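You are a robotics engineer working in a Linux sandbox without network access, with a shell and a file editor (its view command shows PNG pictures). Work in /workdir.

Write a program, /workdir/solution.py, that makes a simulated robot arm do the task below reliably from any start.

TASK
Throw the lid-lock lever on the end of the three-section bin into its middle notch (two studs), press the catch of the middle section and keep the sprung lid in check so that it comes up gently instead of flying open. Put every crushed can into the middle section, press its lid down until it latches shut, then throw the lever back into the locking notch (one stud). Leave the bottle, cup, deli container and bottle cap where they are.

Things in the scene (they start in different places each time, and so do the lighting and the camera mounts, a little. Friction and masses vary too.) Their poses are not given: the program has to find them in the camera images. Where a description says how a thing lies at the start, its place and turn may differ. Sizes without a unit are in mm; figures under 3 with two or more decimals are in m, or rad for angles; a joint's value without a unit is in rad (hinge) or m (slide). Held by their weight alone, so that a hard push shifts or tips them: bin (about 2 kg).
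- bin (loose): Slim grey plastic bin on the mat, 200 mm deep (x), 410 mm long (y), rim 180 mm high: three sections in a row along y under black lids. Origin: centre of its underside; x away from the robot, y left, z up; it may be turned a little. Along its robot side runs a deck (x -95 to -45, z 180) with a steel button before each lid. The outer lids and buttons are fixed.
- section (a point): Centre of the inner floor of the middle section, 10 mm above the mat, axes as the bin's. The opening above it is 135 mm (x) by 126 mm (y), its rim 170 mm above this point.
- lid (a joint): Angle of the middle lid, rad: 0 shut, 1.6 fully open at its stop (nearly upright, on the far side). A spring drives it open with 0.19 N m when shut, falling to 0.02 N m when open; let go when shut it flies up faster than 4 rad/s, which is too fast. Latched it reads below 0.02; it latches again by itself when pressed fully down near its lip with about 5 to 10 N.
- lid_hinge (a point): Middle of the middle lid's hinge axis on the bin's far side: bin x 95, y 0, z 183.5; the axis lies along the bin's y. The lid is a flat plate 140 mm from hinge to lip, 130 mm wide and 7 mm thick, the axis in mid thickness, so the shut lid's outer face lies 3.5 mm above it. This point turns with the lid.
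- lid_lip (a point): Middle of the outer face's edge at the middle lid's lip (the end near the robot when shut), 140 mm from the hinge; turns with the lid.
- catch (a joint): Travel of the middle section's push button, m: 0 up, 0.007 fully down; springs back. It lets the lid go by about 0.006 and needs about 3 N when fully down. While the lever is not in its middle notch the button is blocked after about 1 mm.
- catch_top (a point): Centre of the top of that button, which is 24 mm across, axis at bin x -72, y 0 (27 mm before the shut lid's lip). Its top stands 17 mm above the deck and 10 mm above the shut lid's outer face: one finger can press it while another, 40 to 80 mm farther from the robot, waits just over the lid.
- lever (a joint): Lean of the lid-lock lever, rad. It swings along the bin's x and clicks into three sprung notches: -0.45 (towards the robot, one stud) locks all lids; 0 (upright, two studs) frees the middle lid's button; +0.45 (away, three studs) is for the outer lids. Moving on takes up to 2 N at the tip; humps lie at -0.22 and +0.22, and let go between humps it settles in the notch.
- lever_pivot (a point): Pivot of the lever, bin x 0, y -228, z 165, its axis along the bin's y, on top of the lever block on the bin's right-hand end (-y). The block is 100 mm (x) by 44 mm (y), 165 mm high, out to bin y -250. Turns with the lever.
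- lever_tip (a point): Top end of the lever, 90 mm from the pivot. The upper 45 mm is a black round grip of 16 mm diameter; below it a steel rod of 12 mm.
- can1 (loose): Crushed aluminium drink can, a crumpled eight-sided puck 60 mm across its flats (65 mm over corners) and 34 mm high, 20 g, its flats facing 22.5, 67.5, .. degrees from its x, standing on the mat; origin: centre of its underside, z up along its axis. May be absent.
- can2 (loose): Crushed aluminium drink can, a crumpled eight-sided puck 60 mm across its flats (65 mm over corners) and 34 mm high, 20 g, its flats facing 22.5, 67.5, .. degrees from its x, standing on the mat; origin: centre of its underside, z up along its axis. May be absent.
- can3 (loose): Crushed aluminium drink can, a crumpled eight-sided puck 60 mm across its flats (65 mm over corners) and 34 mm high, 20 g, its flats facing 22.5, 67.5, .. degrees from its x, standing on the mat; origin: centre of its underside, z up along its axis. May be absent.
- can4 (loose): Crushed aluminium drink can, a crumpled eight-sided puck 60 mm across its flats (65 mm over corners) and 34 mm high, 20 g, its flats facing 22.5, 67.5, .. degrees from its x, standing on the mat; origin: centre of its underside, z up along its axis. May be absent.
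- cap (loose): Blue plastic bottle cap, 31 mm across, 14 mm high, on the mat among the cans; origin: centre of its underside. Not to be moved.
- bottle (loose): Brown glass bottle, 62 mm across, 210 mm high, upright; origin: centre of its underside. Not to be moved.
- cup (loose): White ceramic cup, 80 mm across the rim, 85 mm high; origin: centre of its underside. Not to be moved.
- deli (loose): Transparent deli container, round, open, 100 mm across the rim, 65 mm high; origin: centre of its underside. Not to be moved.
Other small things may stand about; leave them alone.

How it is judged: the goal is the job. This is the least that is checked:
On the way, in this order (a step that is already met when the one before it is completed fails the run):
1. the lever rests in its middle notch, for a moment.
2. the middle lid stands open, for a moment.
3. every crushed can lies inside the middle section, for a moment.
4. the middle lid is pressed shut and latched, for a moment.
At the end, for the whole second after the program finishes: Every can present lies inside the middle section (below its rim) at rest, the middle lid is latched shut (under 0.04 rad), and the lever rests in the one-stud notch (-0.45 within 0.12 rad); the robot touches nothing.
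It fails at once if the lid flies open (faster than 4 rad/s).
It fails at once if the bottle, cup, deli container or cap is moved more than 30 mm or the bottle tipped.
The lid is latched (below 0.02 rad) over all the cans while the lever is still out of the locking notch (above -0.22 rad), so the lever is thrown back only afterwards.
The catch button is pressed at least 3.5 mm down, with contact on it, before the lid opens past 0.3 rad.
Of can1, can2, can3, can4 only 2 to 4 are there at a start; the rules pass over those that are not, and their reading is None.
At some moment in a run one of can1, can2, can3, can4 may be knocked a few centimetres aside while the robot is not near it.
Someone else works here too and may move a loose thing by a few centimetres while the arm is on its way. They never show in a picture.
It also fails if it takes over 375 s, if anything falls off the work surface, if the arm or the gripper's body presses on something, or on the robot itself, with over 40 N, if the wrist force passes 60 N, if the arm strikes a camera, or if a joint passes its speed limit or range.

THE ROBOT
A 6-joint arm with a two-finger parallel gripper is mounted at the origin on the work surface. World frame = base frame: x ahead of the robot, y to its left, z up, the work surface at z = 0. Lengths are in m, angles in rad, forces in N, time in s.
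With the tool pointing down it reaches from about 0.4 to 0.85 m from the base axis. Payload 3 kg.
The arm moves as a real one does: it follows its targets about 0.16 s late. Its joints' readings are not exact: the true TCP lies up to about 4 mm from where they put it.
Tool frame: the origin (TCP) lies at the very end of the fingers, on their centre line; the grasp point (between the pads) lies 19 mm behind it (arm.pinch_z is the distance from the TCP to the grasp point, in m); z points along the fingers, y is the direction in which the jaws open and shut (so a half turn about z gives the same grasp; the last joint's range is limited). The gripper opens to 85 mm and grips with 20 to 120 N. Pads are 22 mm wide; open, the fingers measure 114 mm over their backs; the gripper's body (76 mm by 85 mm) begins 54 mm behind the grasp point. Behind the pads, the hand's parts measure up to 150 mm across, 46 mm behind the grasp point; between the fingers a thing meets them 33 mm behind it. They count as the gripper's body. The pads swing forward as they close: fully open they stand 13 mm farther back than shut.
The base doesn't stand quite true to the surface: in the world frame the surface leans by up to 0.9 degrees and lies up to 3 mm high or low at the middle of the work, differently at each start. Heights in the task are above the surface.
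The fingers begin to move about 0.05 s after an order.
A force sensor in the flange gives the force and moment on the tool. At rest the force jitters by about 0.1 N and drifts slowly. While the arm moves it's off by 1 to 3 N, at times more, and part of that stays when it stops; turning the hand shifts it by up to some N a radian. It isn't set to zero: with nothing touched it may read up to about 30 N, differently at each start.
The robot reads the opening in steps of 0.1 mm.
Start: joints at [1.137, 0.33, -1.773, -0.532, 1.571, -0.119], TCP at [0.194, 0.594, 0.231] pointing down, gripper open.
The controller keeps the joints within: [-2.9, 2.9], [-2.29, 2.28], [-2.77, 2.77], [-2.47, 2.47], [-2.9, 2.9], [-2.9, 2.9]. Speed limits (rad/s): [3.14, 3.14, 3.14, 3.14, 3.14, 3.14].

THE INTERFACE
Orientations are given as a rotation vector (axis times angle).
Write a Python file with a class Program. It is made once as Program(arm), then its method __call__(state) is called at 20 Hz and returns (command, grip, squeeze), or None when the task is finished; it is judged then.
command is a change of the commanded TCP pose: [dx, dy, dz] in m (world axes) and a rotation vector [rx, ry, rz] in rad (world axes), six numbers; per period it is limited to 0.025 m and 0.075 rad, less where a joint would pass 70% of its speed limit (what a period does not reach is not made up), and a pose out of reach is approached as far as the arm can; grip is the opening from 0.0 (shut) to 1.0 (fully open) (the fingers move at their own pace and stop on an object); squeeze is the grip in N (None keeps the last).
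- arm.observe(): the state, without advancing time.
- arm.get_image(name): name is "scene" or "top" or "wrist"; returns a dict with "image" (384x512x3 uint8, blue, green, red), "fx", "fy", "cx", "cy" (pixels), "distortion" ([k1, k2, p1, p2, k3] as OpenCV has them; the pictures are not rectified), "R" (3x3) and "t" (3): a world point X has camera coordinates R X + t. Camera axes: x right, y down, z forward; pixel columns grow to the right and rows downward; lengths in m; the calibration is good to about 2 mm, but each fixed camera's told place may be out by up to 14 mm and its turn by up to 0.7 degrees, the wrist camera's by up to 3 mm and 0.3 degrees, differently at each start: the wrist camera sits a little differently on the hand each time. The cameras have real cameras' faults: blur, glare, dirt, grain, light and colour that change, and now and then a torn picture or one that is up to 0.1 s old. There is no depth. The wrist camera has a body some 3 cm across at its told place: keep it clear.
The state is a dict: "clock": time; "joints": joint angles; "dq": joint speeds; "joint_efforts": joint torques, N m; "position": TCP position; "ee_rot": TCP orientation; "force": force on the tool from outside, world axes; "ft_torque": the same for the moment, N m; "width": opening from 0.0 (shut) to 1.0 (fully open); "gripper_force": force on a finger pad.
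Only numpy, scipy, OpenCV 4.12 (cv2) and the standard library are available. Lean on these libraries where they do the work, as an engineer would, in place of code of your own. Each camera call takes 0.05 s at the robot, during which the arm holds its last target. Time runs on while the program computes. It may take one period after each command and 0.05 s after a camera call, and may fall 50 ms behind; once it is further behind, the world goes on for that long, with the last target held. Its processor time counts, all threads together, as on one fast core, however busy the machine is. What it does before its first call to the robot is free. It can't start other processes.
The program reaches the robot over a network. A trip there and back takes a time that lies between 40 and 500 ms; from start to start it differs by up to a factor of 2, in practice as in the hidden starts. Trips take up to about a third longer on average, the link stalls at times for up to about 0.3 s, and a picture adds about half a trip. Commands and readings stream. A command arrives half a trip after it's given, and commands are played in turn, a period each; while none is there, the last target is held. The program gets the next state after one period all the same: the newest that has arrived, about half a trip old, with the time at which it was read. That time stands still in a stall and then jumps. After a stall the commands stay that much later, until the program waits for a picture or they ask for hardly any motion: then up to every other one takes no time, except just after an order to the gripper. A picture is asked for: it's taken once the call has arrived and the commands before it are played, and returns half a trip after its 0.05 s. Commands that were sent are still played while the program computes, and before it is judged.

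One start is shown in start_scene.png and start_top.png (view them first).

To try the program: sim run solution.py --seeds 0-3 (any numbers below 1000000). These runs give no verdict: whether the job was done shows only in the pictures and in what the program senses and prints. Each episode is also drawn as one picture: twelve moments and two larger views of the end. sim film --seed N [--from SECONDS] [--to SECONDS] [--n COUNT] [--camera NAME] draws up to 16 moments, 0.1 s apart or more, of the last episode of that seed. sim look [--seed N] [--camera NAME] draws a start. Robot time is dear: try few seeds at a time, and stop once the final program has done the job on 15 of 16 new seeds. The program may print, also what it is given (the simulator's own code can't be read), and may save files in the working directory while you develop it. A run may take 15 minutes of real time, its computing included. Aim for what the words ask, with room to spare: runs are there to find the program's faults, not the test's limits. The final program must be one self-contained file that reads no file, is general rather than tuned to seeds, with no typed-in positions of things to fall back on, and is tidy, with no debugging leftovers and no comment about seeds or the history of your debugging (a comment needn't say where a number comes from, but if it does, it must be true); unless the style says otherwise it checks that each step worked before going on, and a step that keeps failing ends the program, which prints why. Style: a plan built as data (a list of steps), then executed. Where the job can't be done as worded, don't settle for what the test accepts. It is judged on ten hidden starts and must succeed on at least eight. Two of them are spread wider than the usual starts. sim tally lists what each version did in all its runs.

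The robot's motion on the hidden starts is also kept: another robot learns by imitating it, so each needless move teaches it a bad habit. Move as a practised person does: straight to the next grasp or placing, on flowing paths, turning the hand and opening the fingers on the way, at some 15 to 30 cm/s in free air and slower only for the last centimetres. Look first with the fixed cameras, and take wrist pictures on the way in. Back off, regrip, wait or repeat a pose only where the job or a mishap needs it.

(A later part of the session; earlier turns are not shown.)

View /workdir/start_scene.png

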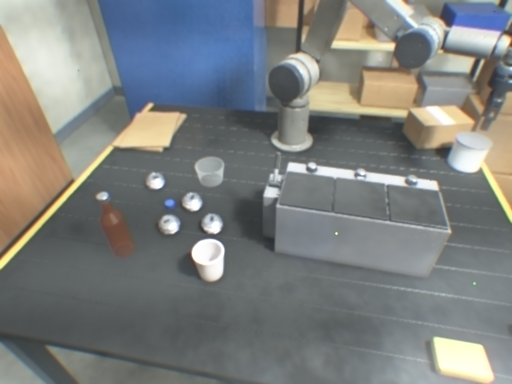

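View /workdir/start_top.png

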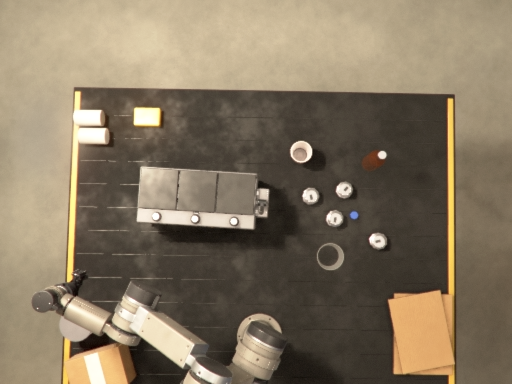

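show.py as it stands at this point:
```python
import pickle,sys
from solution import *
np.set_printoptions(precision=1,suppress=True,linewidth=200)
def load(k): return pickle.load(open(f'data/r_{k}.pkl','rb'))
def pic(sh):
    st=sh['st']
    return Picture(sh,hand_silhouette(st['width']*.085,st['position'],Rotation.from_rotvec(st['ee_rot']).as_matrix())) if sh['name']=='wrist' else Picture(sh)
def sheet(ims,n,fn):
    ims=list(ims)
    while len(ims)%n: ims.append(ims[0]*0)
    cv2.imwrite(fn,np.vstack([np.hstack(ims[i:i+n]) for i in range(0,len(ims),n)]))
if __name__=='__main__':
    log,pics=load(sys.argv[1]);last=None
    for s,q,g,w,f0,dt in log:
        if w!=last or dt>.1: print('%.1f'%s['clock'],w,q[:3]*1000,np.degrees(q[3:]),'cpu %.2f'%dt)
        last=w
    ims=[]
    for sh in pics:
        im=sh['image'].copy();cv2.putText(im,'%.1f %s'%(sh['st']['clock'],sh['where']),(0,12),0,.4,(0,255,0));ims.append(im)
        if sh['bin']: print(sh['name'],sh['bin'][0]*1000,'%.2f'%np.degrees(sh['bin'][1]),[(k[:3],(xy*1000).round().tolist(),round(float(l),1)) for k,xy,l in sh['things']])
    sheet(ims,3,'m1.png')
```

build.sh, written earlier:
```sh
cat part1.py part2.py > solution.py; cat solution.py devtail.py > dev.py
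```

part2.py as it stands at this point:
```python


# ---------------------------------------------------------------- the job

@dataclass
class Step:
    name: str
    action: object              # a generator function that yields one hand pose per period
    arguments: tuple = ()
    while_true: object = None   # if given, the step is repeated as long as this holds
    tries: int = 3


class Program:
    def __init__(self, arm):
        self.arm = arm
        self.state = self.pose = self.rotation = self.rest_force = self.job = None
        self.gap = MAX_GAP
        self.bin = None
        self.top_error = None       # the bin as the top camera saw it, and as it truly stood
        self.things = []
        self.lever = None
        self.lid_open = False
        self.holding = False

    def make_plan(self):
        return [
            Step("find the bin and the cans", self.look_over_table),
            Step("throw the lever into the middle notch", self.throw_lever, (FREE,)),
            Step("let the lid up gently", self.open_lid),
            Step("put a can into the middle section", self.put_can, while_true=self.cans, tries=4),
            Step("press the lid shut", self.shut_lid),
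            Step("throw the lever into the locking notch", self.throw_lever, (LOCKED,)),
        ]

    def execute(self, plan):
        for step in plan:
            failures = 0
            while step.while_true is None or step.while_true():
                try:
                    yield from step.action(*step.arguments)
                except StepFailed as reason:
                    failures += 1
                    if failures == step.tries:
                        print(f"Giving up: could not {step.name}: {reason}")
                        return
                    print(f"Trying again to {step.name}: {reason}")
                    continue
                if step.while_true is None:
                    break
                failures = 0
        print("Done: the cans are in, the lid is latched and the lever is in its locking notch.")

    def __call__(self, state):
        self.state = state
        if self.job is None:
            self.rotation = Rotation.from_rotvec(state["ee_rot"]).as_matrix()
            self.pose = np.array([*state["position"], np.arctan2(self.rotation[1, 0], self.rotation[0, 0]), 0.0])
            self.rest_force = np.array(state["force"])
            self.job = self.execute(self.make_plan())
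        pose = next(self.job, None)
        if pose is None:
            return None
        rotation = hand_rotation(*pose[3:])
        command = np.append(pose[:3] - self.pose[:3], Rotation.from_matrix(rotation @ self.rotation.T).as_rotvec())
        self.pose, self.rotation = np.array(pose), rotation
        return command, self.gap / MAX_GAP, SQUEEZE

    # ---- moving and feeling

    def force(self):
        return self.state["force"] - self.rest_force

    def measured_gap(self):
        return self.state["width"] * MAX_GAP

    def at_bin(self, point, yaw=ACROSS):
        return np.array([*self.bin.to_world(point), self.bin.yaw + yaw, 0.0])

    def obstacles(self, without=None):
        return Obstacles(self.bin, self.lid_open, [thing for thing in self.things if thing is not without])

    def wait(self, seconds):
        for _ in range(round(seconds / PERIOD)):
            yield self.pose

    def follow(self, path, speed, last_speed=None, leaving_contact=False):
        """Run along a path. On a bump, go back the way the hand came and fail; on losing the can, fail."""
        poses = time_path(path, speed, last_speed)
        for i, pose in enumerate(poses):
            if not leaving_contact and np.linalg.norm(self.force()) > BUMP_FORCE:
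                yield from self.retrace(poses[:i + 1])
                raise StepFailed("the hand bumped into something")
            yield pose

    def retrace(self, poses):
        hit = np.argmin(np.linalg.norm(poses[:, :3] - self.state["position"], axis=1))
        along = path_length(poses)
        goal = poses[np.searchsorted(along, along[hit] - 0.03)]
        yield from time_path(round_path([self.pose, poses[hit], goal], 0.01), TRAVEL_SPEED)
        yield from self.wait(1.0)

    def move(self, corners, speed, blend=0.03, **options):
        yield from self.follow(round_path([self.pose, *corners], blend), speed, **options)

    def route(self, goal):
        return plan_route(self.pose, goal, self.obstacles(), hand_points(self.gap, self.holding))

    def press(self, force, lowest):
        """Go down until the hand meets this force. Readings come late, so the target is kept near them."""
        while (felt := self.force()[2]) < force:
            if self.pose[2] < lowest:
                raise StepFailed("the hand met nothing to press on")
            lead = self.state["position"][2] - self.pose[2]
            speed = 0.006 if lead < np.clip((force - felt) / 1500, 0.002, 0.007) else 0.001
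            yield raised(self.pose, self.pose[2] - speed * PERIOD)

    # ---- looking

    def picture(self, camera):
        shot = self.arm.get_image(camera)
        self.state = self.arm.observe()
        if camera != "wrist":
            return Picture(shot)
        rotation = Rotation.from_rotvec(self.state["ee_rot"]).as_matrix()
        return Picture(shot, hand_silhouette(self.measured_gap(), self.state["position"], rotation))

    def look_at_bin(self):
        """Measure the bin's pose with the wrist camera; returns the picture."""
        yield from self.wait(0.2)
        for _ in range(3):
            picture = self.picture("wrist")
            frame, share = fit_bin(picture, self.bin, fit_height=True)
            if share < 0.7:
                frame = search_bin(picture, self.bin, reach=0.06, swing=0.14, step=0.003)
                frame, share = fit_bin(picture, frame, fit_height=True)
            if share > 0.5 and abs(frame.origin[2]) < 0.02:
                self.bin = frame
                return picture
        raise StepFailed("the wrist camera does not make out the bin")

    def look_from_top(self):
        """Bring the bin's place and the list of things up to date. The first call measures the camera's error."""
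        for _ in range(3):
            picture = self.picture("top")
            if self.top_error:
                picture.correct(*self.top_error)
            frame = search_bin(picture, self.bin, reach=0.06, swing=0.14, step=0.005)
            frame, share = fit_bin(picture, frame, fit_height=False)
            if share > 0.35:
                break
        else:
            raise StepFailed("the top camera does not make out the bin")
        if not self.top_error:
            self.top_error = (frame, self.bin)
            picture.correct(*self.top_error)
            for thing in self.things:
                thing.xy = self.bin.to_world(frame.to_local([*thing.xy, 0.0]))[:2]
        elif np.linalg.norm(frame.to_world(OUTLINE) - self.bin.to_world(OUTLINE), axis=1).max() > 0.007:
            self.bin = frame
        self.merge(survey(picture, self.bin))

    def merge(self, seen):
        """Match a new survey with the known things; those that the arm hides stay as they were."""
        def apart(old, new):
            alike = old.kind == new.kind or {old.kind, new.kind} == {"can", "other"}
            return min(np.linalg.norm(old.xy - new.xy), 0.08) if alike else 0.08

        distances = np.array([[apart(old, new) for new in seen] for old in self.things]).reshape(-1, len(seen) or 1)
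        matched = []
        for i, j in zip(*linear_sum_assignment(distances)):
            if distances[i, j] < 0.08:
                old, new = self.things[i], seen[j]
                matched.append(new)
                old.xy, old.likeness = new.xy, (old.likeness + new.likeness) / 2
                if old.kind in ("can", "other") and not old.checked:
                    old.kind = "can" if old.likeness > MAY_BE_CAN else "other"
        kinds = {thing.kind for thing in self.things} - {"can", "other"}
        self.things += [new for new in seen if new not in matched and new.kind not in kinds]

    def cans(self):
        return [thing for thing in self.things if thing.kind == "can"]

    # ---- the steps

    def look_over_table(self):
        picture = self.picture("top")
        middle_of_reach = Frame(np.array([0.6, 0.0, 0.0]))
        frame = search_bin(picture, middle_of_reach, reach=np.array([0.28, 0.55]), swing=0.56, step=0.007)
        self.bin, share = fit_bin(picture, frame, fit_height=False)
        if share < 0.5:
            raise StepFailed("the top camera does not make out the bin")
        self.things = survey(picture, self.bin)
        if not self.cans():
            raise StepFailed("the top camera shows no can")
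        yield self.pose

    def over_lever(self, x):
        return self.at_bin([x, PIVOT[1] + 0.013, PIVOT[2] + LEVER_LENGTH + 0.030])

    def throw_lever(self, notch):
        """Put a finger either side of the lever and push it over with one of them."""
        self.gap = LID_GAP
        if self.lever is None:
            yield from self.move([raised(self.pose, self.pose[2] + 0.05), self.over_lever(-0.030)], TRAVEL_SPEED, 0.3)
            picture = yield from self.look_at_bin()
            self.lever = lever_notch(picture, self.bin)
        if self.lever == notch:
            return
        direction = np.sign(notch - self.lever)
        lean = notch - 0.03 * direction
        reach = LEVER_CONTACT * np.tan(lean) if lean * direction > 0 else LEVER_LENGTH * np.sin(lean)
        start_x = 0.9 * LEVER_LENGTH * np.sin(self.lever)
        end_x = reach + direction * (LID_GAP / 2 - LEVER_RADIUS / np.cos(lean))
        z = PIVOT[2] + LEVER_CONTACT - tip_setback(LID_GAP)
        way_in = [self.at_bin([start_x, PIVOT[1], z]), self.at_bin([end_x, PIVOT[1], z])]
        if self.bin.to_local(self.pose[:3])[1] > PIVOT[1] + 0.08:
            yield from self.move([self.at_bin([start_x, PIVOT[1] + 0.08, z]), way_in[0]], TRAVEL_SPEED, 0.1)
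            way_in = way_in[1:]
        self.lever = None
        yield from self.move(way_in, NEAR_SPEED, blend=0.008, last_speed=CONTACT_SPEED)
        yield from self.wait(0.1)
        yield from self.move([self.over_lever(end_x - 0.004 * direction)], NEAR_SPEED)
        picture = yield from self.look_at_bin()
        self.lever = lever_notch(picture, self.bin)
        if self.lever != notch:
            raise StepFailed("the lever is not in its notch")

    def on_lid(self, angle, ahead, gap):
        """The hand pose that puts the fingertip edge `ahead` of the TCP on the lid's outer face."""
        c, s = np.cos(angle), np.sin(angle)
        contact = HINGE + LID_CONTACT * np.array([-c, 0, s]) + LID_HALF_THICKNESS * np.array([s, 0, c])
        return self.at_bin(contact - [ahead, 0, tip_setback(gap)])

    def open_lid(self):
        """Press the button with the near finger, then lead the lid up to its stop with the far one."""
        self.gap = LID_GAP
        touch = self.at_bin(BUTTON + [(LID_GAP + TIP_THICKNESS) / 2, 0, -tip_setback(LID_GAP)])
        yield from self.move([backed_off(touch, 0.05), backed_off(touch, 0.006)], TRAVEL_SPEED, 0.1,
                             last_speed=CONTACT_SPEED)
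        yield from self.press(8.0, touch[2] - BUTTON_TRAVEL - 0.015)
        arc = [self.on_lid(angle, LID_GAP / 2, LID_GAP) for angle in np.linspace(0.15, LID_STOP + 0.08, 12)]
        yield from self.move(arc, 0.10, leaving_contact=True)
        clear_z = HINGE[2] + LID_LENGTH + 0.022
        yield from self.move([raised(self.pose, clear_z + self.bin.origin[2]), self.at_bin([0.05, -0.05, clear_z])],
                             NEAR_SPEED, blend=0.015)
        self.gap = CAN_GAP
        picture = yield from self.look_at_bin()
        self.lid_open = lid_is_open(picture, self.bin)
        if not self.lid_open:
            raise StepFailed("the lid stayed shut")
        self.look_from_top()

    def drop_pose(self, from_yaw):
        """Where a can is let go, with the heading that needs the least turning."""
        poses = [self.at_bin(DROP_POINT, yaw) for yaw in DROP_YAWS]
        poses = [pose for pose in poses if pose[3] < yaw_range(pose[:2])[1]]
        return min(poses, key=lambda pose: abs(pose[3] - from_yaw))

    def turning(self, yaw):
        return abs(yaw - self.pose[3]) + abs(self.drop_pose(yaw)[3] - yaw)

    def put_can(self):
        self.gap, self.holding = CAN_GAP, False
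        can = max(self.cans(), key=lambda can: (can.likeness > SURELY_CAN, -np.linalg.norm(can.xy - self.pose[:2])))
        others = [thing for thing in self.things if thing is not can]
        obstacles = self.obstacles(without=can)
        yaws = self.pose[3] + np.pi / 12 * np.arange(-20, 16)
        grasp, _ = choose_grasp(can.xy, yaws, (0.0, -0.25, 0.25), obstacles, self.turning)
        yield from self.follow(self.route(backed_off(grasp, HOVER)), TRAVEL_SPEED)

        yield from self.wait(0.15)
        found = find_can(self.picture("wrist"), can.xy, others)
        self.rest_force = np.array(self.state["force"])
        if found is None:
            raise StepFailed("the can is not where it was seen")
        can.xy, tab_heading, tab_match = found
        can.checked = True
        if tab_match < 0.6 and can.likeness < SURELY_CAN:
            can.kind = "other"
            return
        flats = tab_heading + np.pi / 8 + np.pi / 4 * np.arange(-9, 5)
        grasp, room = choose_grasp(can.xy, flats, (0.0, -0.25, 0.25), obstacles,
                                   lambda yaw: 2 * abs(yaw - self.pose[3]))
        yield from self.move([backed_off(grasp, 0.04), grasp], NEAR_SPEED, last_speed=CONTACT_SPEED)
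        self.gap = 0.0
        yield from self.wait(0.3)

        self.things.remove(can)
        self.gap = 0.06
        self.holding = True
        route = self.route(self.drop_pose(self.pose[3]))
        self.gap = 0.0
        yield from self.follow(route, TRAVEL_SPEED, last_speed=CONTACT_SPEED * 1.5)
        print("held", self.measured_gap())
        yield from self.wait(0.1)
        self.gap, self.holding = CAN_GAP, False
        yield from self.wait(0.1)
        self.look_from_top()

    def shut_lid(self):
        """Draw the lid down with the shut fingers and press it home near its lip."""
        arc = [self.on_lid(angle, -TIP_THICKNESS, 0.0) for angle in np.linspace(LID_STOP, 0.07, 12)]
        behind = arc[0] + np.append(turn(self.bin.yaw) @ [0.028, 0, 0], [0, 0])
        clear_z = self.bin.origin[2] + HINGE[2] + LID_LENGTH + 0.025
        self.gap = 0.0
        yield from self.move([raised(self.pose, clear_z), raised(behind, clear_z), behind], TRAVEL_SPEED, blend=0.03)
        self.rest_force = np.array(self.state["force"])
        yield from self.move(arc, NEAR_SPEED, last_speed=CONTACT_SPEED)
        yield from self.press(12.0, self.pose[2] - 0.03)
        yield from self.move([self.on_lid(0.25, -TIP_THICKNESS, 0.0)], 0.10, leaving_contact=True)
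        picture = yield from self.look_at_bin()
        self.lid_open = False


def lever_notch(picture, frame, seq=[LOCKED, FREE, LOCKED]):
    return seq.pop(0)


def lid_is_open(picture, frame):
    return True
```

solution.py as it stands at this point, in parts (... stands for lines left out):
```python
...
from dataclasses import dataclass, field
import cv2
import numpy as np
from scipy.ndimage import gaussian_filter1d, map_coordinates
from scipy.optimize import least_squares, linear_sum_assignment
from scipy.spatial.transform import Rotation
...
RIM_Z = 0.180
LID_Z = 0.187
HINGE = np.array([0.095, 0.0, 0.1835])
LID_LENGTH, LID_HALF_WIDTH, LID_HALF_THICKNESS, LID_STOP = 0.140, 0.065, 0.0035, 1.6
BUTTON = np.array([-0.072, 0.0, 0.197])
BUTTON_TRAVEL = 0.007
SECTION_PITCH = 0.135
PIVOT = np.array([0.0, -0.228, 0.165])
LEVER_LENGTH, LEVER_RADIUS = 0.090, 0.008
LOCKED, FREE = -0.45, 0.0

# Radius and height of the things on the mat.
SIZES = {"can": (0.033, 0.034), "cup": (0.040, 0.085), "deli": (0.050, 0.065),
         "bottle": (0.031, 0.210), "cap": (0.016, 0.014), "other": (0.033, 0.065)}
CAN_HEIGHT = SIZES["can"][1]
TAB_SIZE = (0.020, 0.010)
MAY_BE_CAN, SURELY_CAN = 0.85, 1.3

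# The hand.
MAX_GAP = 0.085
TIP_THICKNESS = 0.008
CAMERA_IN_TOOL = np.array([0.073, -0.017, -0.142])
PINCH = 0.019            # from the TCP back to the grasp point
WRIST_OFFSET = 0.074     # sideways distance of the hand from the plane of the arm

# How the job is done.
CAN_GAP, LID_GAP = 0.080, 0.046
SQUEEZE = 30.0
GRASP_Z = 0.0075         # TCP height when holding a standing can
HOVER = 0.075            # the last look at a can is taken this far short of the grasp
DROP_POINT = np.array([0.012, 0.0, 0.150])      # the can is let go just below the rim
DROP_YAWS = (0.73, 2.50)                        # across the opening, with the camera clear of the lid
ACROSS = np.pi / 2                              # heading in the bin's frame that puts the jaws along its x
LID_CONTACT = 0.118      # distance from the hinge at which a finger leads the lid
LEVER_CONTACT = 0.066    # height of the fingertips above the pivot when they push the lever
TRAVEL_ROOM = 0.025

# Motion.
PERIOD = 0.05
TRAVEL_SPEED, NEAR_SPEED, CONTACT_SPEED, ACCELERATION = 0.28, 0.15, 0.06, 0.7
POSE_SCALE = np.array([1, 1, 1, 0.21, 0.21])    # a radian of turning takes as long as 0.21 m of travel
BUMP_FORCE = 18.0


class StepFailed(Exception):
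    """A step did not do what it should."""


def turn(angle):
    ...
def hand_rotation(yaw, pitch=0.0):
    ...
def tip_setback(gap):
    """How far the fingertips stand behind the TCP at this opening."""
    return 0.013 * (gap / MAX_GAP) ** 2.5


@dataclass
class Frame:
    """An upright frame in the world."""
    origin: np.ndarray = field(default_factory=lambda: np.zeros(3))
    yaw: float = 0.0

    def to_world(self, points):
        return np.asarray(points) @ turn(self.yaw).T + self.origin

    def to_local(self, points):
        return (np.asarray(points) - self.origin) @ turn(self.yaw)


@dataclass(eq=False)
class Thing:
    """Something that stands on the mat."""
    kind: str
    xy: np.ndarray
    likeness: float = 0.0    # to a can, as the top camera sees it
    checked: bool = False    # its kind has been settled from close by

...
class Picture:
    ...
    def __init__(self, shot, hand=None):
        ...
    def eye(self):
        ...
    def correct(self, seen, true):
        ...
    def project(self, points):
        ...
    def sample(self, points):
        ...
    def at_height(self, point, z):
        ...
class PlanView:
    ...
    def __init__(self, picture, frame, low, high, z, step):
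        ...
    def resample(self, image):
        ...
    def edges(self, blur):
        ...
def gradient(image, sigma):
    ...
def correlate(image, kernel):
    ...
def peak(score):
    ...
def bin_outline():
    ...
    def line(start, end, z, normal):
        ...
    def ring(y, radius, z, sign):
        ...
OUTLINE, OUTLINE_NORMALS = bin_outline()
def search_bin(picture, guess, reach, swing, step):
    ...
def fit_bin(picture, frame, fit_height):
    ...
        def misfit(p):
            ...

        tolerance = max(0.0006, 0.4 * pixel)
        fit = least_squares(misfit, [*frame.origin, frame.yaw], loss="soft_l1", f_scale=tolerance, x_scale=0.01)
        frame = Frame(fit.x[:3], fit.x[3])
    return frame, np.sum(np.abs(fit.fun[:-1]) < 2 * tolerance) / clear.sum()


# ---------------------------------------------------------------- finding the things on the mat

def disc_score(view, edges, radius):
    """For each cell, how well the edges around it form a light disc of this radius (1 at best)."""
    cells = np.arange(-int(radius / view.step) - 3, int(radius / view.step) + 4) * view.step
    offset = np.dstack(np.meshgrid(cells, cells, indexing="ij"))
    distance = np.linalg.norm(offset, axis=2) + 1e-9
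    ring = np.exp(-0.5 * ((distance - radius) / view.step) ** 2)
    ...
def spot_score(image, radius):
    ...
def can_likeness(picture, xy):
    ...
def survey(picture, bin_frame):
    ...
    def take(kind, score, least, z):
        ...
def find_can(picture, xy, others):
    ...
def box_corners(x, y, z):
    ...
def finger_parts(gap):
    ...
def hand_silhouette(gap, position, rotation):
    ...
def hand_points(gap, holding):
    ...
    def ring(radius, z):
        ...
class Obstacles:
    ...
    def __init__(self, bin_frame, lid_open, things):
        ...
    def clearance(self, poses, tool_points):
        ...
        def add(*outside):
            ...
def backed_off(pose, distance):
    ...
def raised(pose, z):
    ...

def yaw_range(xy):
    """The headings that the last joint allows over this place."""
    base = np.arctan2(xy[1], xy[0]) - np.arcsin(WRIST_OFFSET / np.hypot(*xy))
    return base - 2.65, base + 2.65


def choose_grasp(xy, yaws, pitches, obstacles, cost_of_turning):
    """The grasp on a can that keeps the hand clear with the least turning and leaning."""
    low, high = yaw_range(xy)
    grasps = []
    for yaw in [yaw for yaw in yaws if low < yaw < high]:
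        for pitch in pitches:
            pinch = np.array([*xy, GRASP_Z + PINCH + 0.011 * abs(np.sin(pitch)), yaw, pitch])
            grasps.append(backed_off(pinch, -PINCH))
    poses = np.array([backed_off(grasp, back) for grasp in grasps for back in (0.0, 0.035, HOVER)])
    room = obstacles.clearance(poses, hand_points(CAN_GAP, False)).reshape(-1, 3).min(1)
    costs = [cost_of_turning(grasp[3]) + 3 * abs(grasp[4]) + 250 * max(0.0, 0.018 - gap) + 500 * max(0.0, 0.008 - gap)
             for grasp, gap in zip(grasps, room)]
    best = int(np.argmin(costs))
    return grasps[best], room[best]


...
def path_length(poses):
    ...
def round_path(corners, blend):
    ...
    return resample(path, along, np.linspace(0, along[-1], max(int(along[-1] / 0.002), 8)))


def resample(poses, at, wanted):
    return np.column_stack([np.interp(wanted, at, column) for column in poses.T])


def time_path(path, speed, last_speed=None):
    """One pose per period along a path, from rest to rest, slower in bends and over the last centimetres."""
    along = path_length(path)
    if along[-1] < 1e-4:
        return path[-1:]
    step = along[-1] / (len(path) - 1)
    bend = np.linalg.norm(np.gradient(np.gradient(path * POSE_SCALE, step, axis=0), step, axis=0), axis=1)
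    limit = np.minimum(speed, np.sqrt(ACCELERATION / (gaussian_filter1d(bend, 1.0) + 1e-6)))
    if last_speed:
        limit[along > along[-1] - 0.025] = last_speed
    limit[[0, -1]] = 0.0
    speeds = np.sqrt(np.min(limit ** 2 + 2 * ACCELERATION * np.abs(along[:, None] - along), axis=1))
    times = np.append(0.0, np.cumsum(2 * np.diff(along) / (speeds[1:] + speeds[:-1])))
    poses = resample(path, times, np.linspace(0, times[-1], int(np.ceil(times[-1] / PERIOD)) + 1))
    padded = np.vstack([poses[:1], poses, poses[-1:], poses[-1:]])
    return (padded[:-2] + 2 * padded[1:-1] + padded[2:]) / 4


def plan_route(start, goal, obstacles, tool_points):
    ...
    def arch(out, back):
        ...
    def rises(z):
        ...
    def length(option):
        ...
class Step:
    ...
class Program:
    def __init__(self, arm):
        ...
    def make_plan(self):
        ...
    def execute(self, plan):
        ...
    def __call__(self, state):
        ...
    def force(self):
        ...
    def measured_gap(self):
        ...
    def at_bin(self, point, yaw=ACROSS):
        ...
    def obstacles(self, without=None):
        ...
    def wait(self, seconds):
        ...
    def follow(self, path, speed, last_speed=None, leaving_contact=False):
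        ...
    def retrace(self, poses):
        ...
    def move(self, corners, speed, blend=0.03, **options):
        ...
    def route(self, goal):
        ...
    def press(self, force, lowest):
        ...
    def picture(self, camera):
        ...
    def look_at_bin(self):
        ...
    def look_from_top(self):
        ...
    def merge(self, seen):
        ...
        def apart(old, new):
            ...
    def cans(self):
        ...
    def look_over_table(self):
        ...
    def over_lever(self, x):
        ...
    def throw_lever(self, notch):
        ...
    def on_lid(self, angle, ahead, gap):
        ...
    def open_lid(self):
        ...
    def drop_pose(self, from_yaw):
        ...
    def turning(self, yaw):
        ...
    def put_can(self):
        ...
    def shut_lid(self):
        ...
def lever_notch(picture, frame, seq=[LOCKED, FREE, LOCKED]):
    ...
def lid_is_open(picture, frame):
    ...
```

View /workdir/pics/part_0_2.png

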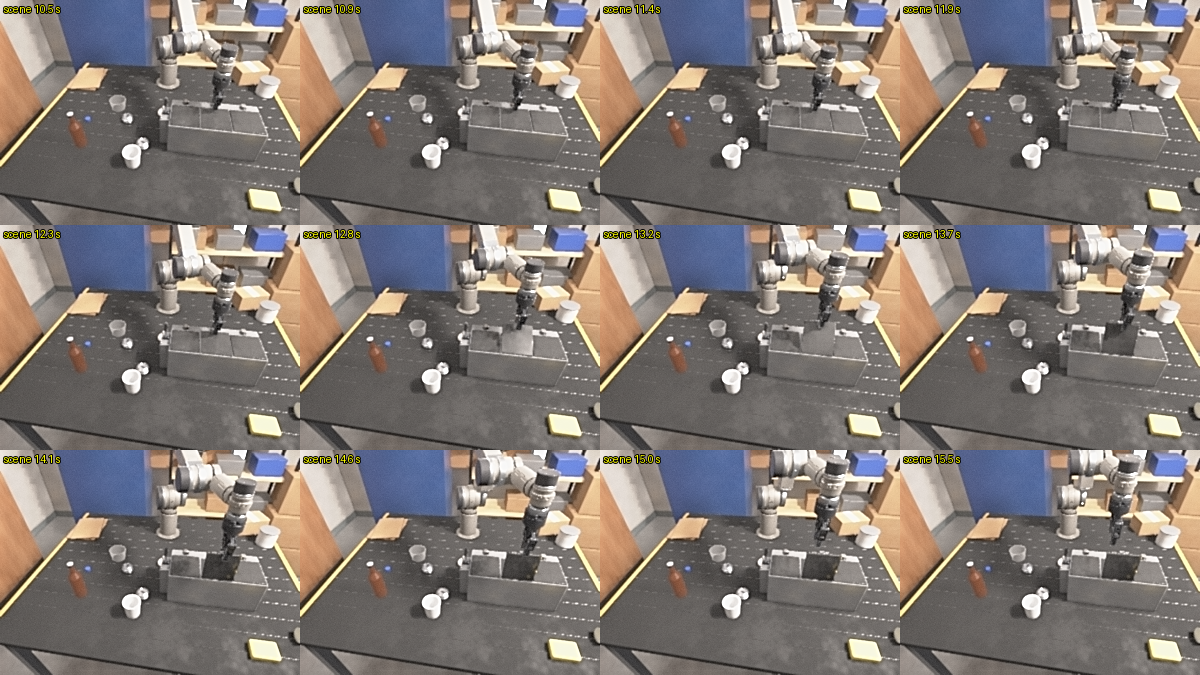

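```bash
cd /workdir; python3 - <<'E'
s=open('part1.py').read()
s=s.replace('''# ---------------------------------------------------------------- finding the things on the mat
''','''def edge_evidence(picture, start, end, slack=0.002):
    """How clearly a straight edge, of either sign, runs between two world points (0 to 1; None if hidden)."""
    points = np.linspace(start, end, 24)
    normal = np.cross(end - start, points[12] - picture.eye)
    pixel = np.linalg.norm(points[12] - picture.eye) / picture.focal[0]
    offsets = np.arange(-slack - 2 * pixel, slack + 2 * pixel, pixel / 2)
    grey, clear = picture.sample(points[:, None] + offsets[:, None] * normal / np.linalg.norm(normal))
    grey = grey[clear.all(1)]
    if len(grey) < 8:
        return None
    steps = np.abs(grey[:, 4:] - grey[:, :-4] if len(offsets) > 4 else grey * 0)
    step = np.median(steps, axis=0).max()
    return step / (step + 12.0)


def mean_evidence(picture, frame, lines, slack=0.002):
    values = [edge_evidence(picture, *frame.to_world(line), slack) for line in lines]
    values = [value for value in values if value is not None]
    return np.mean(values) if values else 0.0


def lever_evidence(picture, frame, lean):
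    axis = np.array([np.sin(lean), 0, np.cos(lean)])
    side = np.cross(axis, frame.to_local(picture.eye) - PIVOT)
    side /= np.linalg.norm(side)
    return mean_evidence(picture, frame, [
        PIVOT + np.outer(span, axis) + sign * radius * side for sign in (-1, 1)
        for span, radius in (((0.022, 0.045), 0.006), ((0.045, 0.068), LEVER_RADIUS), ((0.068, 0.090), LEVER_RADIUS))],
        slack=0.001)


def lever_notch(picture, frame):
    """The notch in which the lever's outline shows best."""
    return max((LOCKED, FREE, -LOCKED),
               key=lambda notch: max(lever_evidence(picture, frame, notch + d) for d in np.linspace(-0.06, 0.06, 5)))


def lid_point(angle, radius, y=0.0):
    """A point on the middle lid's outer face, in the bin's frame."""
    c, s = np.cos(angle), np.sin(angle)
    return HINGE + [-radius * c + LID_HALF_THICKNESS * s, y, radius * s + LID_HALF_THICKNESS * c]


def open_evidence(picture, frame):
    """How clearly the section's inside and the upright lid show; a shut lid has none of these edges."""
    floor = [(-0.045, -0.063, 0.01), (0.090, -0.063, 0.01), (0.090, 0.063, 0.01), (-0.045, 0.063, 0.01)]
    lines = [(floor[i], floor[i - 1]) for i in range(4)]
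    lines += [(lid_point(LID_STOP, 0.03, y), lid_point(LID_STOP, LID_LENGTH, y)) for y in (-0.065, 0.065)]
    lines.append([lid_point(LID_STOP, LID_LENGTH, y) for y in (-0.06, 0.06)])
    return mean_evidence(picture, frame, lines, slack=0.004)


def lip_evidence(picture, frame, angle):
    """How clearly the lid's lip shows at this angle, on the wrist camera's side of the latch."""
    return mean_evidence(picture, frame, [[lid_point(angle, LID_LENGTH, y) for y in (0.015, 0.060)]], slack=0.003)


# ---------------------------------------------------------------- finding the things on the mat
''')
s=s.replace("np.abs(grey[:, 4:] - grey[:, :-4] if len(offsets) > 4 else grey * 0)\n    step = np.median(steps, axis=0).max()","grey[:, 4:] - grey[:, :-4]\n    step = np.abs(np.median(steps, axis=0)).max()")
s=s.replace('''def time_path(path, speed, last_speed=None):
    """One pose per period along a path, from rest to rest, slower in bends and over the last centimetres."""''','''def time_path(path, speed, endings=()):
    """One pose per period along a path, from rest to rest; each ending (length, speed) slows its last part."""''')
s=s.replace('''    if last_speed:
        limit[along > along[-1] - 0.025] = last_speed
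''','''    for length, slow in endings:
        limit = np.where(along > along[-1] - length, np.minimum(limit, slow), limit)
''')
a=s.index('def choose_grasp');b=s.index('    poses = np.array([backed_off(grasp, back)')
s=s[:a]+'''def choose_grasp(xy, yaws, obstacles, cost_of_turning):
    """The grasp on a can that keeps the hand clear with the least turning and leaning, and the room it leaves."""
    low, high = yaw_range(xy)
    grasps = []
    for yaw in [yaw for yaw in yaws if low < yaw < high]:
        for pitch in (0.0, -0.22, 0.22, -0.44, 0.44):
            z = GRASP_Z + GRASP_DEPTH * np.cos(pitch) + 0.011 * abs(np.sin(pitch))
            grasps.append(backed_off(np.array([*xy, z, yaw, pitch]), -GRASP_DEPTH))
'''+s[b:]
s=s.replace("PINCH = 0.019            # from the TCP back to the grasp point\n","")
s=s.replace("HOVER = 0.075 ","GRASP_DEPTH = 0.014      # from the TCP back to the part of the pads that is put on the can's axis\nHOVER = 0.075 ")
s=s.replace("LEVER_CONTACT = 0.066    # height of the fingertips above the pivot when they push the lever","LEVER_CONTACT = 0.070    # distance from the pivot down to which the fingertips reach")
s=s.replace("BUMP_FORCE = 18.0","LID_SPEED = 0.11\nBUMP_FORCE = 20.0")
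s=s.replace("MAY_BE_CAN, SURELY_CAN = 0.85, 1.3","MAY_BE_CAN, SURELY_CAN = 0.85, 1.3      # thresholds on can_likeness\nTAB_SEEN = 0.65")
s=s.replace("    checked: bool = False    # its kind has been settled from close by\n","")
open('part1.py','w').write(s)

s=open('part2.py').read()
a=s.index('    # ---- moving and feeling')
s=s[:a].replace('''        self.lid_open = False
        self.holding = False
''','''        self.lid = "shut"           # or "open", or "held" down by the fingers
        self.holding = False
        self.cans_put = self.cans_missed = 0
''').replace('''        print("Done: the cans are in, the lid is latched and the lever is in its locking notch.")
''','''        print(f"{self.cans_put} cans are in, the lid is latched and the lever is in its locking notch.")
        if self.cans_put < self.cans_at_start:
            print(f"But {self.cans_at_start} cans were seen at the start; the rest could not be found again.")
''').replace("self.cans_missed","self.cans_at_start").replace('''            self.rotation = Rotation.from_rotvec(state["ee_rot"]).as_matrix()
            self.pose = np.array([*state["position"], np.arctan2(self.rotation[1, 0], self.rotation[0, 0]), 0.0])
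            self.rest_force = np.array(state["force"])
''','')+'''    # ---- moving and feeling

    def take_up_pose(self):
        """Take the resting arm's reading as the pose from which commands count."""
        state = self.arm.observe()
        self.rotation = Rotation.from_rotvec(state["ee_rot"]).as_matrix()
        self.pose = np.array([*state["position"], np.arctan2(self.rotation[1, 0], self.rotation[0, 0]), 0.0])

    def measured_gap(self):
        return self.state["width"] * MAX_GAP

    def at_bin(self, point, yaw=ACROSS):
        return np.array([*self.bin.to_world(point), self.bin.yaw + yaw, 0.0])

    def obstacles(self, without=None):
        return Obstacles(self.bin, self.lid == "open", [thing for thing in self.things if thing is not without])

    def route(self, goal):
        return plan_route(self.pose, goal, self.obstacles(), hand_points(CAN_GAP, self.holding))

    def wait(self, seconds):
        for _ in range(round(seconds / PERIOD)):
            yield self.pose

    def follow(self, path, speed, endings=(), guarded=True):
        """Run along a path, watching for bumps and for the loss of a held can."""
        poses = time_path(path, speed, endings)
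        for i, pose in enumerate(poses):
            if guarded and np.linalg.norm(self.state["force"] - self.rest_force) > BUMP_FORCE:
                yield from self.retrace(poses[:i + 1])
                raise StepFailed("the hand bumped into something")
            if self.holding and self.measured_gap() < 0.045:
                self.holding = False
                raise StepFailed("the can is not in the hand")
            yield pose

    def move(self, corners, speed, blend=0.03, **options):
        yield from self.follow(round_path([self.pose, *corners], blend), speed, **options)

    def retrace(self, poses):
        """Go back along the poses just passed to a little before where the hand was stopped."""
        hit = np.argmin(np.linalg.norm(poses[:, :3] - self.state["position"], axis=1))
        along = path_length(poses)
        goal = poses[np.searchsorted(along, along[hit] - 0.03)]
        yield from time_path(round_path([self.pose, poses[hit], goal], 0.01), TRAVEL_SPEED)
        yield from self.wait(1.0)

    def press(self, stages, depth):
        """Go on down through the stages (force to reach, lead), by `depth` at most.

        Readings come late, so the target may only lead the last known position by so much: that
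        bounds the overshoot whatever the delay. The first readings still stem from the approach.
        """
        lowest, early = self.pose[2] - depth, []
        for force, lead in stages:
            while len(early) < 4 or self.state["force"][2] - np.median(early) < force:
                if len(early) < 4:
                    early.append(self.state["force"][2])
                if self.pose[2] < lowest:
                    raise StepFailed("the hand met nothing to press on")
                slack = lead - (self.state["position"][2] - self.pose[2])
                yield raised(self.pose, self.pose[2] - np.clip(slack, 0.001 * PERIOD, 2.5 * lead * PERIOD))

    # ---- looking

    def picture(self, camera):
        shot = self.arm.get_image(camera)
        self.state = self.arm.observe()
        self.rest_force = np.array(self.state["force"])
        if camera != "wrist":
            return Picture(shot)
        rotation = Rotation.from_rotvec(self.state["ee_rot"]).as_matrix()
        return Picture(shot, hand_silhouette(self.measured_gap(), self.state["position"], rotation))

    def look_at_bin(self):
        """Measure the bin's pose with the wrist camera; returns the picture."""
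        yield from self.wait(SETTLE)
        for _ in range(3):
            picture = self.picture("wrist")
            frame, share = fit_bin(picture, self.bin, fit_height=True)
            if share < 0.7:
                frame = search_bin(picture, self.bin, reach=0.06, swing=0.14, step=0.003)
                frame, share = fit_bin(picture, frame, fit_height=True)
            if share > 0.5 and abs(frame.origin[2]) < 0.02:
                self.bin = frame
                return picture
        raise StepFailed("the wrist camera does not make out the bin")

    def look_from_top(self):
        """Bring the bin's place and the list of things up to date. The first call measures the camera's error."""
        for _ in range(3):
            picture = self.picture("top")
            if self.top_error:
                picture.correct(*self.top_error)
            frame = search_bin(picture, self.bin, reach=0.06, swing=0.14, step=0.005)
            frame, share = fit_bin(picture, frame, fit_height=False)
            if share > 0.35:
                break
        else:
            raise StepFailed("the top camera does not make out the bin")
        if not self.top_error:
            self.top_error = (frame, self.bin)
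            picture.correct(*self.top_error)
            for thing in self.things:
                thing.xy = self.bin.to_world(frame.to_local([*thing.xy, 0.0]))[:2]
        elif np.linalg.norm(frame.to_world(OUTLINE) - self.bin.to_world(OUTLINE), axis=1).max() > 0.008:
            self.bin = frame
        self.merge(survey(picture, self.bin))

    def merge(self, seen):
        """Match a new survey with the known things; those that the arm hides stay as they were."""
        discs = {"can", "other"}
        distances = np.full((len(self.things), len(seen)), 0.08)
        for (i, j), far in np.ndenumerate(distances):
            old, new = self.things[i], seen[j]
            if old.kind == new.kind or {old.kind, new.kind} == discs:
                distances[i, j] = min(np.linalg.norm(old.xy - new.xy), far)
        matched = {j: i for i, j in zip(*linear_sum_assignment(distances)) if distances[i, j] < 0.08}
        for j, new in enumerate(seen):
            if j in matched:
                self.things[matched[j]].xy = new.xy
            elif new.kind in discs or all(old.kind != new.kind for old in self.things):
                # With the arm in the picture, only the wrist camera may vouch for a newcomer.
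                self.things.append(Thing(new.kind, new.xy))

    def cans(self):
        return [thing for thing in self.things if thing.kind == "can"]

    # ---- the steps

    def look_over_table(self):
        picture = self.picture("top")
        middle_of_reach = Frame(np.array([0.6, 0.0, 0.0]))
        frame = search_bin(picture, middle_of_reach, reach=np.array([0.28, 0.55]), swing=0.56, step=0.007)
        self.bin, share = fit_bin(picture, frame, fit_height=False)
        if share < 0.5:
            raise StepFailed("the top camera does not make out the bin")
        self.things = survey(picture, self.bin)
        if not self.cans():
            raise StepFailed("the top camera shows no can")
        self.cans_at_start = sum(can.likeness > SURELY_CAN for can in self.cans())
        self.take_up_pose()
        yield self.pose

    def over_lever(self, x):
        return self.at_bin([x, PIVOT[1] + 0.013, PIVOT[2] + LEVER_LENGTH + 0.030])

    def throw_lever(self, notch):
        """Put a finger either side of the lever and push it over with one of them."""
        self.gap = LID_GAP
        if self.lever is None:
            yield from self.move([raised(self.pose, self.pose[2] + 0.05), self.over_lever(-0.025)], TRAVEL_SPEED, 0.3)
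            self.lever = lever_notch((yield from self.look_at_bin()), self.bin)
        if self.lever == notch:
            return
        direction = np.sign(notch - self.lever)

        def beside(x, lean, y=PIVOT[1]):
            """The fingertips rise and sink with the lever, so that the pad does not drag on it."""
            height = LEVER_CONTACT * np.cos(lean) + direction * LEVER_RADIUS * np.sin(lean)
            return self.at_bin([x, y, PIVOT[2] + height - tip_setback(LID_GAP)])

        start, end = self.lever, notch - 0.04 * direction
        start_x = 0.85 * LEVER_LENGTH * np.sin(start)
        end_x = LEVER_CONTACT * np.sin(end) + direction * (LID_GAP / 2 - LEVER_RADIUS * np.cos(end))
        corners = [beside(start_x, start), beside(end_x, end)]
        if self.bin.to_local(self.pose[:3])[1] > PIVOT[1] + 0.1:
            corners.insert(0, beside(start_x, start, PIVOT[1] + 0.08))
        push = abs(end_x - start_x)
        self.lever = None
        yield from self.move(corners, TRAVEL_SPEED, blend=0.01,
                             endings=[(push + 0.04, NEAR_SPEED), (push, CONTACT_SPEED)])
        yield from self.move([self.over_lever(end_x - 0.004 * direction)], NEAR_SPEED)
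        self.lever = lever_notch((yield from self.look_at_bin()), self.bin)
        if self.lever != notch:
            raise StepFailed("the lever is not in its notch")

    def on_lid(self, angle, ahead, gap, radius=LID_CONTACT):
        """The hand pose that puts the fingertip edge that is `ahead` of the TCP on the lid's outer face."""
        return self.at_bin(lid_point(angle, radius) - [ahead, 0, tip_setback(gap)])

    def open_lid(self):
        """Press the button with the near finger, then lead the lid up to its stop with the far one."""
        if self.lid == "shut":
            yield from self.throw_lever(FREE)
            touch = self.at_bin(BUTTON + [(LID_GAP + TIP_THICKNESS) / 2, 0, -tip_setback(LID_GAP)])
            yield from self.move([backed_off(touch, 0.05), backed_off(touch, 0.002)], TRAVEL_SPEED, blend=0.1,
                                 endings=[(0.02, CONTACT_SPEED)])
            # The freed lid against the far finger brings the force over 3 N just before the button's hard stop.
            yield from self.press([(3.0, 0.0026), (6.5, 0.0008)], depth=BUTTON_TRAVEL + 0.014)
            arc = [self.on_lid(angle, LID_GAP / 2, LID_GAP) for angle in np.linspace(0.15, LID_STOP + 0.1, 12)]
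            viewpoint = self.at_bin([0.05, -0.05, HINGE[2] + LID_LENGTH + 0.022])
            yield from self.move([*arc, raised(arc[-1], viewpoint[2]), viewpoint], LID_SPEED, blend=0.015,
                                 guarded=False)
            self.lid = "open"
        picture = yield from self.look_at_bin()
        if open_evidence(picture, self.bin) < 0.3:
            self.lid, self.lever = "shut", None
            raise StepFailed("the lid stayed shut")
        self.gap = CAN_GAP
        self.look_from_top()

    def drop_pose(self, from_yaw):
        """Where a can is let go, with the heading that needs the least turning."""
        poses = [self.at_bin(DROP_POINT, yaw) for yaw in DROP_YAWS]
        poses = [pose for pose in poses if pose[3] < yaw_range(pose[:2])[1]]
        return min(poses, key=lambda pose: abs(pose[3] - from_yaw))

    def next_grasp(self):
        """The nearest can that has room around it, or else the one with the most, and its grasp."""
        def turning(yaw):
            return abs(yaw - self.pose[3]) + abs(self.drop_pose(yaw)[3] - yaw)

        yaws = self.pose[3] + np.pi / 12 * np.arange(-20, 16)
        options = []
        for can in sorted(self.cans(), key=lambda c: (c.likeness < SURELY_CAN, np.linalg.norm(c.xy - self.pose[:2]))):
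            options.append((can, *choose_grasp(can.xy, yaws, self.obstacles(without=can), turning)))
            if options[-1][2] > 0.012:
                break
        return max(options, key=lambda option: option[2])[:2]

    def put_can(self):
        if not self.holding:
            self.gap = CAN_GAP
            can, grasp = self.next_grasp()
            yield from self.follow(self.route(backed_off(grasp, HOVER)), TRAVEL_SPEED)
            tab_heading = yield from self.look_at_can(can)
            if tab_heading is None:
                return
            yield from self.grasp_can(can, tab_heading)
        try:
            yield from self.follow(self.route(self.drop_pose(self.pose[3])), TRAVEL_SPEED,
                                   endings=[(0.06, NEAR_SPEED), (0.02, CONTACT_SPEED)])
        except StepFailed:
            yield from self.look_again()
            raise
        yield from self.wait(0.1)
        self.gap, self.holding = CAN_GAP, False
        self.cans_put += 1
        yield from self.wait(0.1)
        self.look_from_top()

    def look_again(self):
        """After a mishap, get the arm out of the top camera's way and take stock."""
        if not self.holding:
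            self.gap = CAN_GAP
        yield from self.follow(self.route(backed_off(self.drop_pose(self.pose[3]), 0.12)), TRAVEL_SPEED)
        yield from self.wait(SETTLE)
        self.look_from_top()

    def look_at_can(self, can):
        """Measure the can from close by and return its tab's heading, or None if it is no can after all."""
        others = [thing for thing in self.things if thing is not can]
        for attempt in range(2):
            yield from self.wait(SETTLE)
            picture = self.picture("wrist")
            found = find_can(picture, can.xy, others)
            if found is None:
                continue
            shift = found[0] - can.xy
            can.xy, tab_heading, tab_match = found
            if tab_match > TAB_SEEN:
                return tab_heading
            if attempt == 0 and np.linalg.norm(shift) > 0.015:
                yield from self.follow(self.route(self.pose + [*shift, 0, 0, 0]), NEAR_SPEED)
        if found is None:
            self.things.remove(can)
            yield from self.look_again()
            raise StepFailed("the can is not where it was seen")
        if min(can.likeness, can_likeness(picture, can.xy)) > SURELY_CAN:
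            return tab_heading
        can.kind = "other"
        return None

    def grasp_can(self, can, tab_heading):
        """Close on two of the can's flats; the tab lies along the can's x axis."""
        flats = tab_heading + np.pi / 8 + np.pi / 4 * np.arange(-9, 5)
        obstacles = self.obstacles(without=can)
        grasp, room = choose_grasp(can.xy, flats, obstacles, lambda yaw: 2 * abs(yaw - self.pose[3]))
        path = round_path([self.pose, backed_off(grasp, 0.04), grasp], blend=0.03)
        if obstacles.clearance(path[::4], hand_points(CAN_GAP, False)).min() < min(room, 0.008) - 0.003:
            path = plan_route(self.pose, grasp, obstacles, hand_points(CAN_GAP, False))
        yield from self.follow(path, NEAR_SPEED, endings=[(0.02, CONTACT_SPEED)])
        self.gap = 0.0
        yield from self.wait(0.3)
        self.things.remove(can)
        self.holding = True

    def shut_lid(self):
        """Draw the lid down with the shut fingers, press it home near its lip and see that it stays."""
        self.gap = 0.0
        corners = [self.on_lid(angle, -TIP_THICKNESS, 0.0) for angle in np.linspace(LID_STOP, 0.02, 12)]
        if self.lid == "open":
            behind = self.at_bin(lid_point(LID_STOP, LID_CONTACT) + [TIP_THICKNESS + 0.028, 0, 0])
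            clear_z = self.bin.origin[2] + HINGE[2] + LID_LENGTH + 0.025
            corners = [raised(self.pose, clear_z), raised(behind, clear_z), behind, *corners]
        else:
            corners = corners[-1:]
        yield from self.move(corners, TRAVEL_SPEED, blend=0.07,
                             endings=[(LID_STOP * LID_CONTACT + 0.015, LID_SPEED), (0.015, CONTACT_SPEED)])
        self.lid = "held"
        yield from self.press([(9.0, 0.005)], depth=0.025)
        # A lid that has not latched follows the fingers up to this angle and no farther.
        angle = 0.35
        yield from self.move([self.on_lid(angle, -TIP_THICKNESS, 0.0, radius=0.108)], LID_SPEED, guarded=False)
        picture = yield from self.look_at_bin()
        if lip_evidence(picture, self.bin, 0.0) < lip_evidence(picture, self.bin, angle):
            raise StepFailed("the lid came up again")
        self.lid = "shut"
'''
open('part2.py','w').write(s)
s=open('part1.py').read()
s=s.replace("BUMP_FORCE = 20.0","SETTLE = 0.2             # the arm's lag, waited out before a wrist picture\nBUMP_FORCE = 20.0")
open('part1.py','w').write(s)
E
sh build.sh; cat > checks.py <<'E'
from show import *
np.set_printoptions(precision=2)
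for k in sys.argv[1:]:
    log,pics=load(k);print('run',k,'T %.1f'%log[-1][0]['clock'])
    for sh in pics:
        p=pic(sh);w=sh['where'];t=sh['st']['clock']
        if w[0]=='look_at_bin':
            f0=Frame(*sh['bin']);f,q=fit_bin(p,f0,True);q0=q
            if q<.7: f,q=fit_bin(p,search_bin(p,f0,.06,.14,.003),True)
            o='  %.1f %s q %.2f %.2f d %s %.2f z %.1f'%(t,w[1],q0,q,((f.origin-f0.origin)*1000).round(1),np.degrees(f.yaw-f0.yaw),f.origin[2]*1000)
            if w[1]=='throw_lever': print(o,np.array([max(lever_evidence(p,f,n+d) for d in np.linspace(-.06,.06,5)) for n in (-.45,0,.45)]))
            if w[1]=='open_lid': print(o,'open %.2f'%open_evidence(p,f),'null %.2f'%open_evidence(p,Frame(f.to_world([0,-.135,0]),f.yaw)))
            if w[1]=='shut_lid': print(o,'lip %.2f %.2f'%(lip_evidence(p,f,0),lip_evidence(p,f,.35)))
        elif w[0]=='look_from_top':
            f0=Frame(*sh['bin']);f,q=fit_bin(p,search_bin(p,f0,.06,.14,.005),False);print('  %.1f top q %.2f'%(t,q),((f.origin-f0.origin)*1000).round(1),'%.2f'%np.degrees(f.yaw-f0.yaw))
        elif sh['name']=='wrist':
            th=[Thing(*x) for x in sh['things']];c=min(th,key=lambda x:np.linalg.norm(x.xy-sh['st']['position'][:2]));r=find_can(p,c.xy,[x for x in th if x is not c])
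            print('  %.1f can'%t,c.kind,'top like %.2f'%c.likeness,None if r is None else (((r[0]-c.xy)*1000).round(1),'tab %.2f like %.2f'%(r[2],can_likeness(p,r[0]))))
    for nm in ('open_lid/press','shut_lid/press','throw_lever','put_can'):
        L=[i for i,l in enumerate(log) if l[3].startswith(nm)]
        if L:
            J=range(L[0],min(L[-1]+16,len(log))) if 'press' in nm else L
            print('  ',nm,'n',len(L),'Fmax %.1f'%max(np.linalg.norm(log[i][0]['force']-log[i][4]) for i in J),'travel %.1f'%((log[L[0]][1][2]-log[L[-1]][1][2])*1000),end=';')
    print('\n   widths',['%.1f'%(a[0]['width']*85) for a,b in zip(log,log[1:]) if a[2]==0 and b[2]>.07])
E
python3 checks.py 0; sim run dev.py --seeds 9; sim run dev.py --seeds 27;  sim run dev.py --seeds 39; python3 checks.py 1 2 3
```

```text
run 0 T 46.9
  4.2 throw_lever q 0.39 0.91 d [-14.6  -9.    0.8] 0.41 z 0.9 [0.78 0.47 0.41]
  7.2 throw_lever q 0.85 0.85 d [-0.4  0.1 -0.7] 0.31 z 0.1 [0.33 0.76 0.4 ]
  15.6 open_lid q 0.91 0.91 d [ 2.1 -0.6 -0.3] 0.01 z -0.2 open 0.69 null 0.28
  16.0 top q 0.76 [13.3  9.6  0. ] -0.50
  19.0 can can top like 2.66 (array([-3.5, -2. ]), 'tab 0.88 like 2.64')
  24.4 top q 0.78 [13.2  9.3  0. ] -0.52
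  28.4 can can top like 3.15 (array([11.5, -8. ]), 'tab 0.96 like 2.43')
  34.5 top q 0.76 [13.1  9.6  0. ] -0.60
  43.6 shut_lid q 0.85 0.85 d [1.1 1.8 2.5] 0.08 z 2.3 lip 0.64 0.15
  47.3 throw_lever q 0.90 0.90 d [-2.6 -1.5 -0.9] -0.55 z 1.3 [0.76 0.38 0.27]
   open_lid/press n 53 Fmax 25.1 travel 12.8;   shut_lid/press n 64 Fmax 15.2 travel 13.9;   throw_lever n 175 Fmax 11.9 travel -56.2;   put_can n 323 Fmax 14.5 travel 196.1;
   widths ['59.1', '59.1']
seed 9: ran (60.94 s, 1.72 s of it while the program computed)
  peaks (forces smoothed over 0.04 s; joint_speed as a share of its limit): {'wrist_N': 18.91, 'joint_speed': 0.36}; upsets: ['bin was moved 22 mm at 25.8 s', 'can4 knocked at 37.9 s']
  printed:
    3 cans are in, the lid is latched and the lever is in its locking notch.
    saved 1
seed 9 drawn, picture: /workdir/pics/film_4_9.png
1 run
seed 27: stopped at 35.04 s: the force at the wrist passed 60 N (35.04 s, 1.36 s of it while the program computed)
  peaks (forces smoothed over 0.04 s; joint_speed as a share of its limit): {'wrist_N': 60.5, 'joint_speed': 0.68}; upsets: ['can1 was moved 32 mm at 6.6 s']
  printed:
    Trying again to put a can into the middle section: the hand bumped into something
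seed 27 drawn, picture: /workdir/pics/film_5_27.png
1 run
seed 39: ran (56.49 s, 1.63 s of it while the program computed)
  peaks (forces smoothed over 0.04 s; joint_speed as a share of its limit): {'wrist_N': 16.95, 'joint_speed': 0.37}
  printed:
    Trying again to throw the lever into the locking notch: the lever is not in its notch
    2 cans are in, the lid is latched and the lever is in its locking notch.
    saved 2
seed 39 drawn, picture: /workdir/pics/film_6_39.png
1 run
run 1 T 58.8
  4.5 throw_lever q 0.42 0.87 d [-15.9  -5.9  -0.3] 0.69 z -0.3 [0.76 0.43 0.32]
  7.6 throw_lever q 0.94 0.94 d [-0.1 -0.1 -0.2] 0.05 z -0.4 [0.25 0.8  0.3 ]
  16.7 open_lid q 0.86 0.86 d [ 2.7 -0.1 -0.8] -0.03 z -1.2 open 0.70 null 0.34
  17.2 top q 0.73 [13.4  6.1  0. ] -0.67
  20.7 can can top like 1.31 (array([-5. , -3.5]), 'tab 0.92 like 3.27')
  26.5 top q 0.77 [-5.8 -4.5  0. ] -0.65
  30.7 can can top like 1.87 (array([-6.5, -0.5]), 'tab 0.97 like 2.92')
  36.8 top q 0.76 [13.4  6.3  0. ] -0.67
  41.4 can can top like 1.51 (array([-6.5, -3.5]), 'tab 0.86 like 3.07')
  47.8 top q 0.75 [13.5  6.   0. ] -0.69
  55.8 shut_lid q 0.81 0.81 d [ 0.7  0.6 -0.1] 0.05 z -1.4 lip 0.73 0.72
  59.4 throw_lever q 0.80 0.80 d [-3.2  0.   2. ] -0.24 z 0.6 [0.67 0.29 0.24]
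   open_lid/press n 72 Fmax 14.8 travel 10.6;   shut_lid/press n 42 Fmax 18.2 travel 13.7;   throw_lever n 168 Fmax 12.7 travel -52.5;   put_can n 524 Fmax 15.7 travel 196.6;
   widths ['59.1', '59.1', '59.3']
run 2 T 54.6
  3.9 throw_lever q 0.88 0.88 d [-2.3  7.3  4.4] 0.47 z 4.4 [0.79 0.4  0.14]
  6.6 throw_lever q 0.96 0.96 d [ 0.5 -0.5 -0.6] -0.02 z 3.8 [0.25 0.75 0.24]
  14.4 open_lid q 0.87 0.87 d [ 2.5 -0.   0.1] 0.05 z 4.0 open 0.73 null 0.33
  14.8 top q 0.57 [-2.1 22.5  0. ] -0.20
  18.7 can can top like 1.32 (array([-11.,  31.]), 'tab 0.94 like 2.13')
  25.5 top q 0.80 [-1.1 -7.   0. ] -0.30
  30.3 can can top like 1.52 (array([-8. , 35.5]), 'tab 0.74 like 2.04')
  40.2 top q 0.82 [-1.2 21.1  0. ] -0.42
  47.4 shut_lid q 0.51 0.52 d [  7.2 -56.1   1.9] -0.26 z 5.9 lip 0.87 0.00
  51.1 throw_lever q 0.40 0.36 d [-12.8  -3.1   9.5] 3.74 z 15.4 [0.34 0.14 0.19]
  51.5 throw_lever q 0.33 0.50 d [-7.4 73.1 -0.7] -0.67 z 5.2 [0.47 0.67 0.36]
  52.0 throw_lever q 0.39 0.52 d [-8.1 75.  -1. ] -0.44 z 4.9 [0.4  0.79 0.32]
  55.0 throw_lever q 0.87 0.87 d [ 1.   4.6 -0.2] 0.11 z 4.6 [0.78 0.54 0.18]
   open_lid/press n 50 Fmax 14.3 travel 9.2;   shut_lid/press n 31 Fmax 18.3 travel 13.0;   throw_lever n 217 Fmax 14.2 travel -58.8;   put_can n 464 Fmax 13.4 travel 195.7;
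   widths ['59.4', '59.1']
Traceback (most recent call last):
  File "/workdir/checks.py", line 4, in <module>
    log,pics=load(k);print('run',k,'T %.1f'%log[-1][0]['clock'])
             ~~~~^^^
  File "/workdir/show.py", line 4, in load
    def load(k): return pickle.load(open(f'data/r_{k}.pkl','rb'))
                                    ~~~~^^^^^^^^^^^^^^^^^^^^^^^^
FileNotFoundError: [Errno 2] No such file or directory: 'data/r_3.pkl'
```

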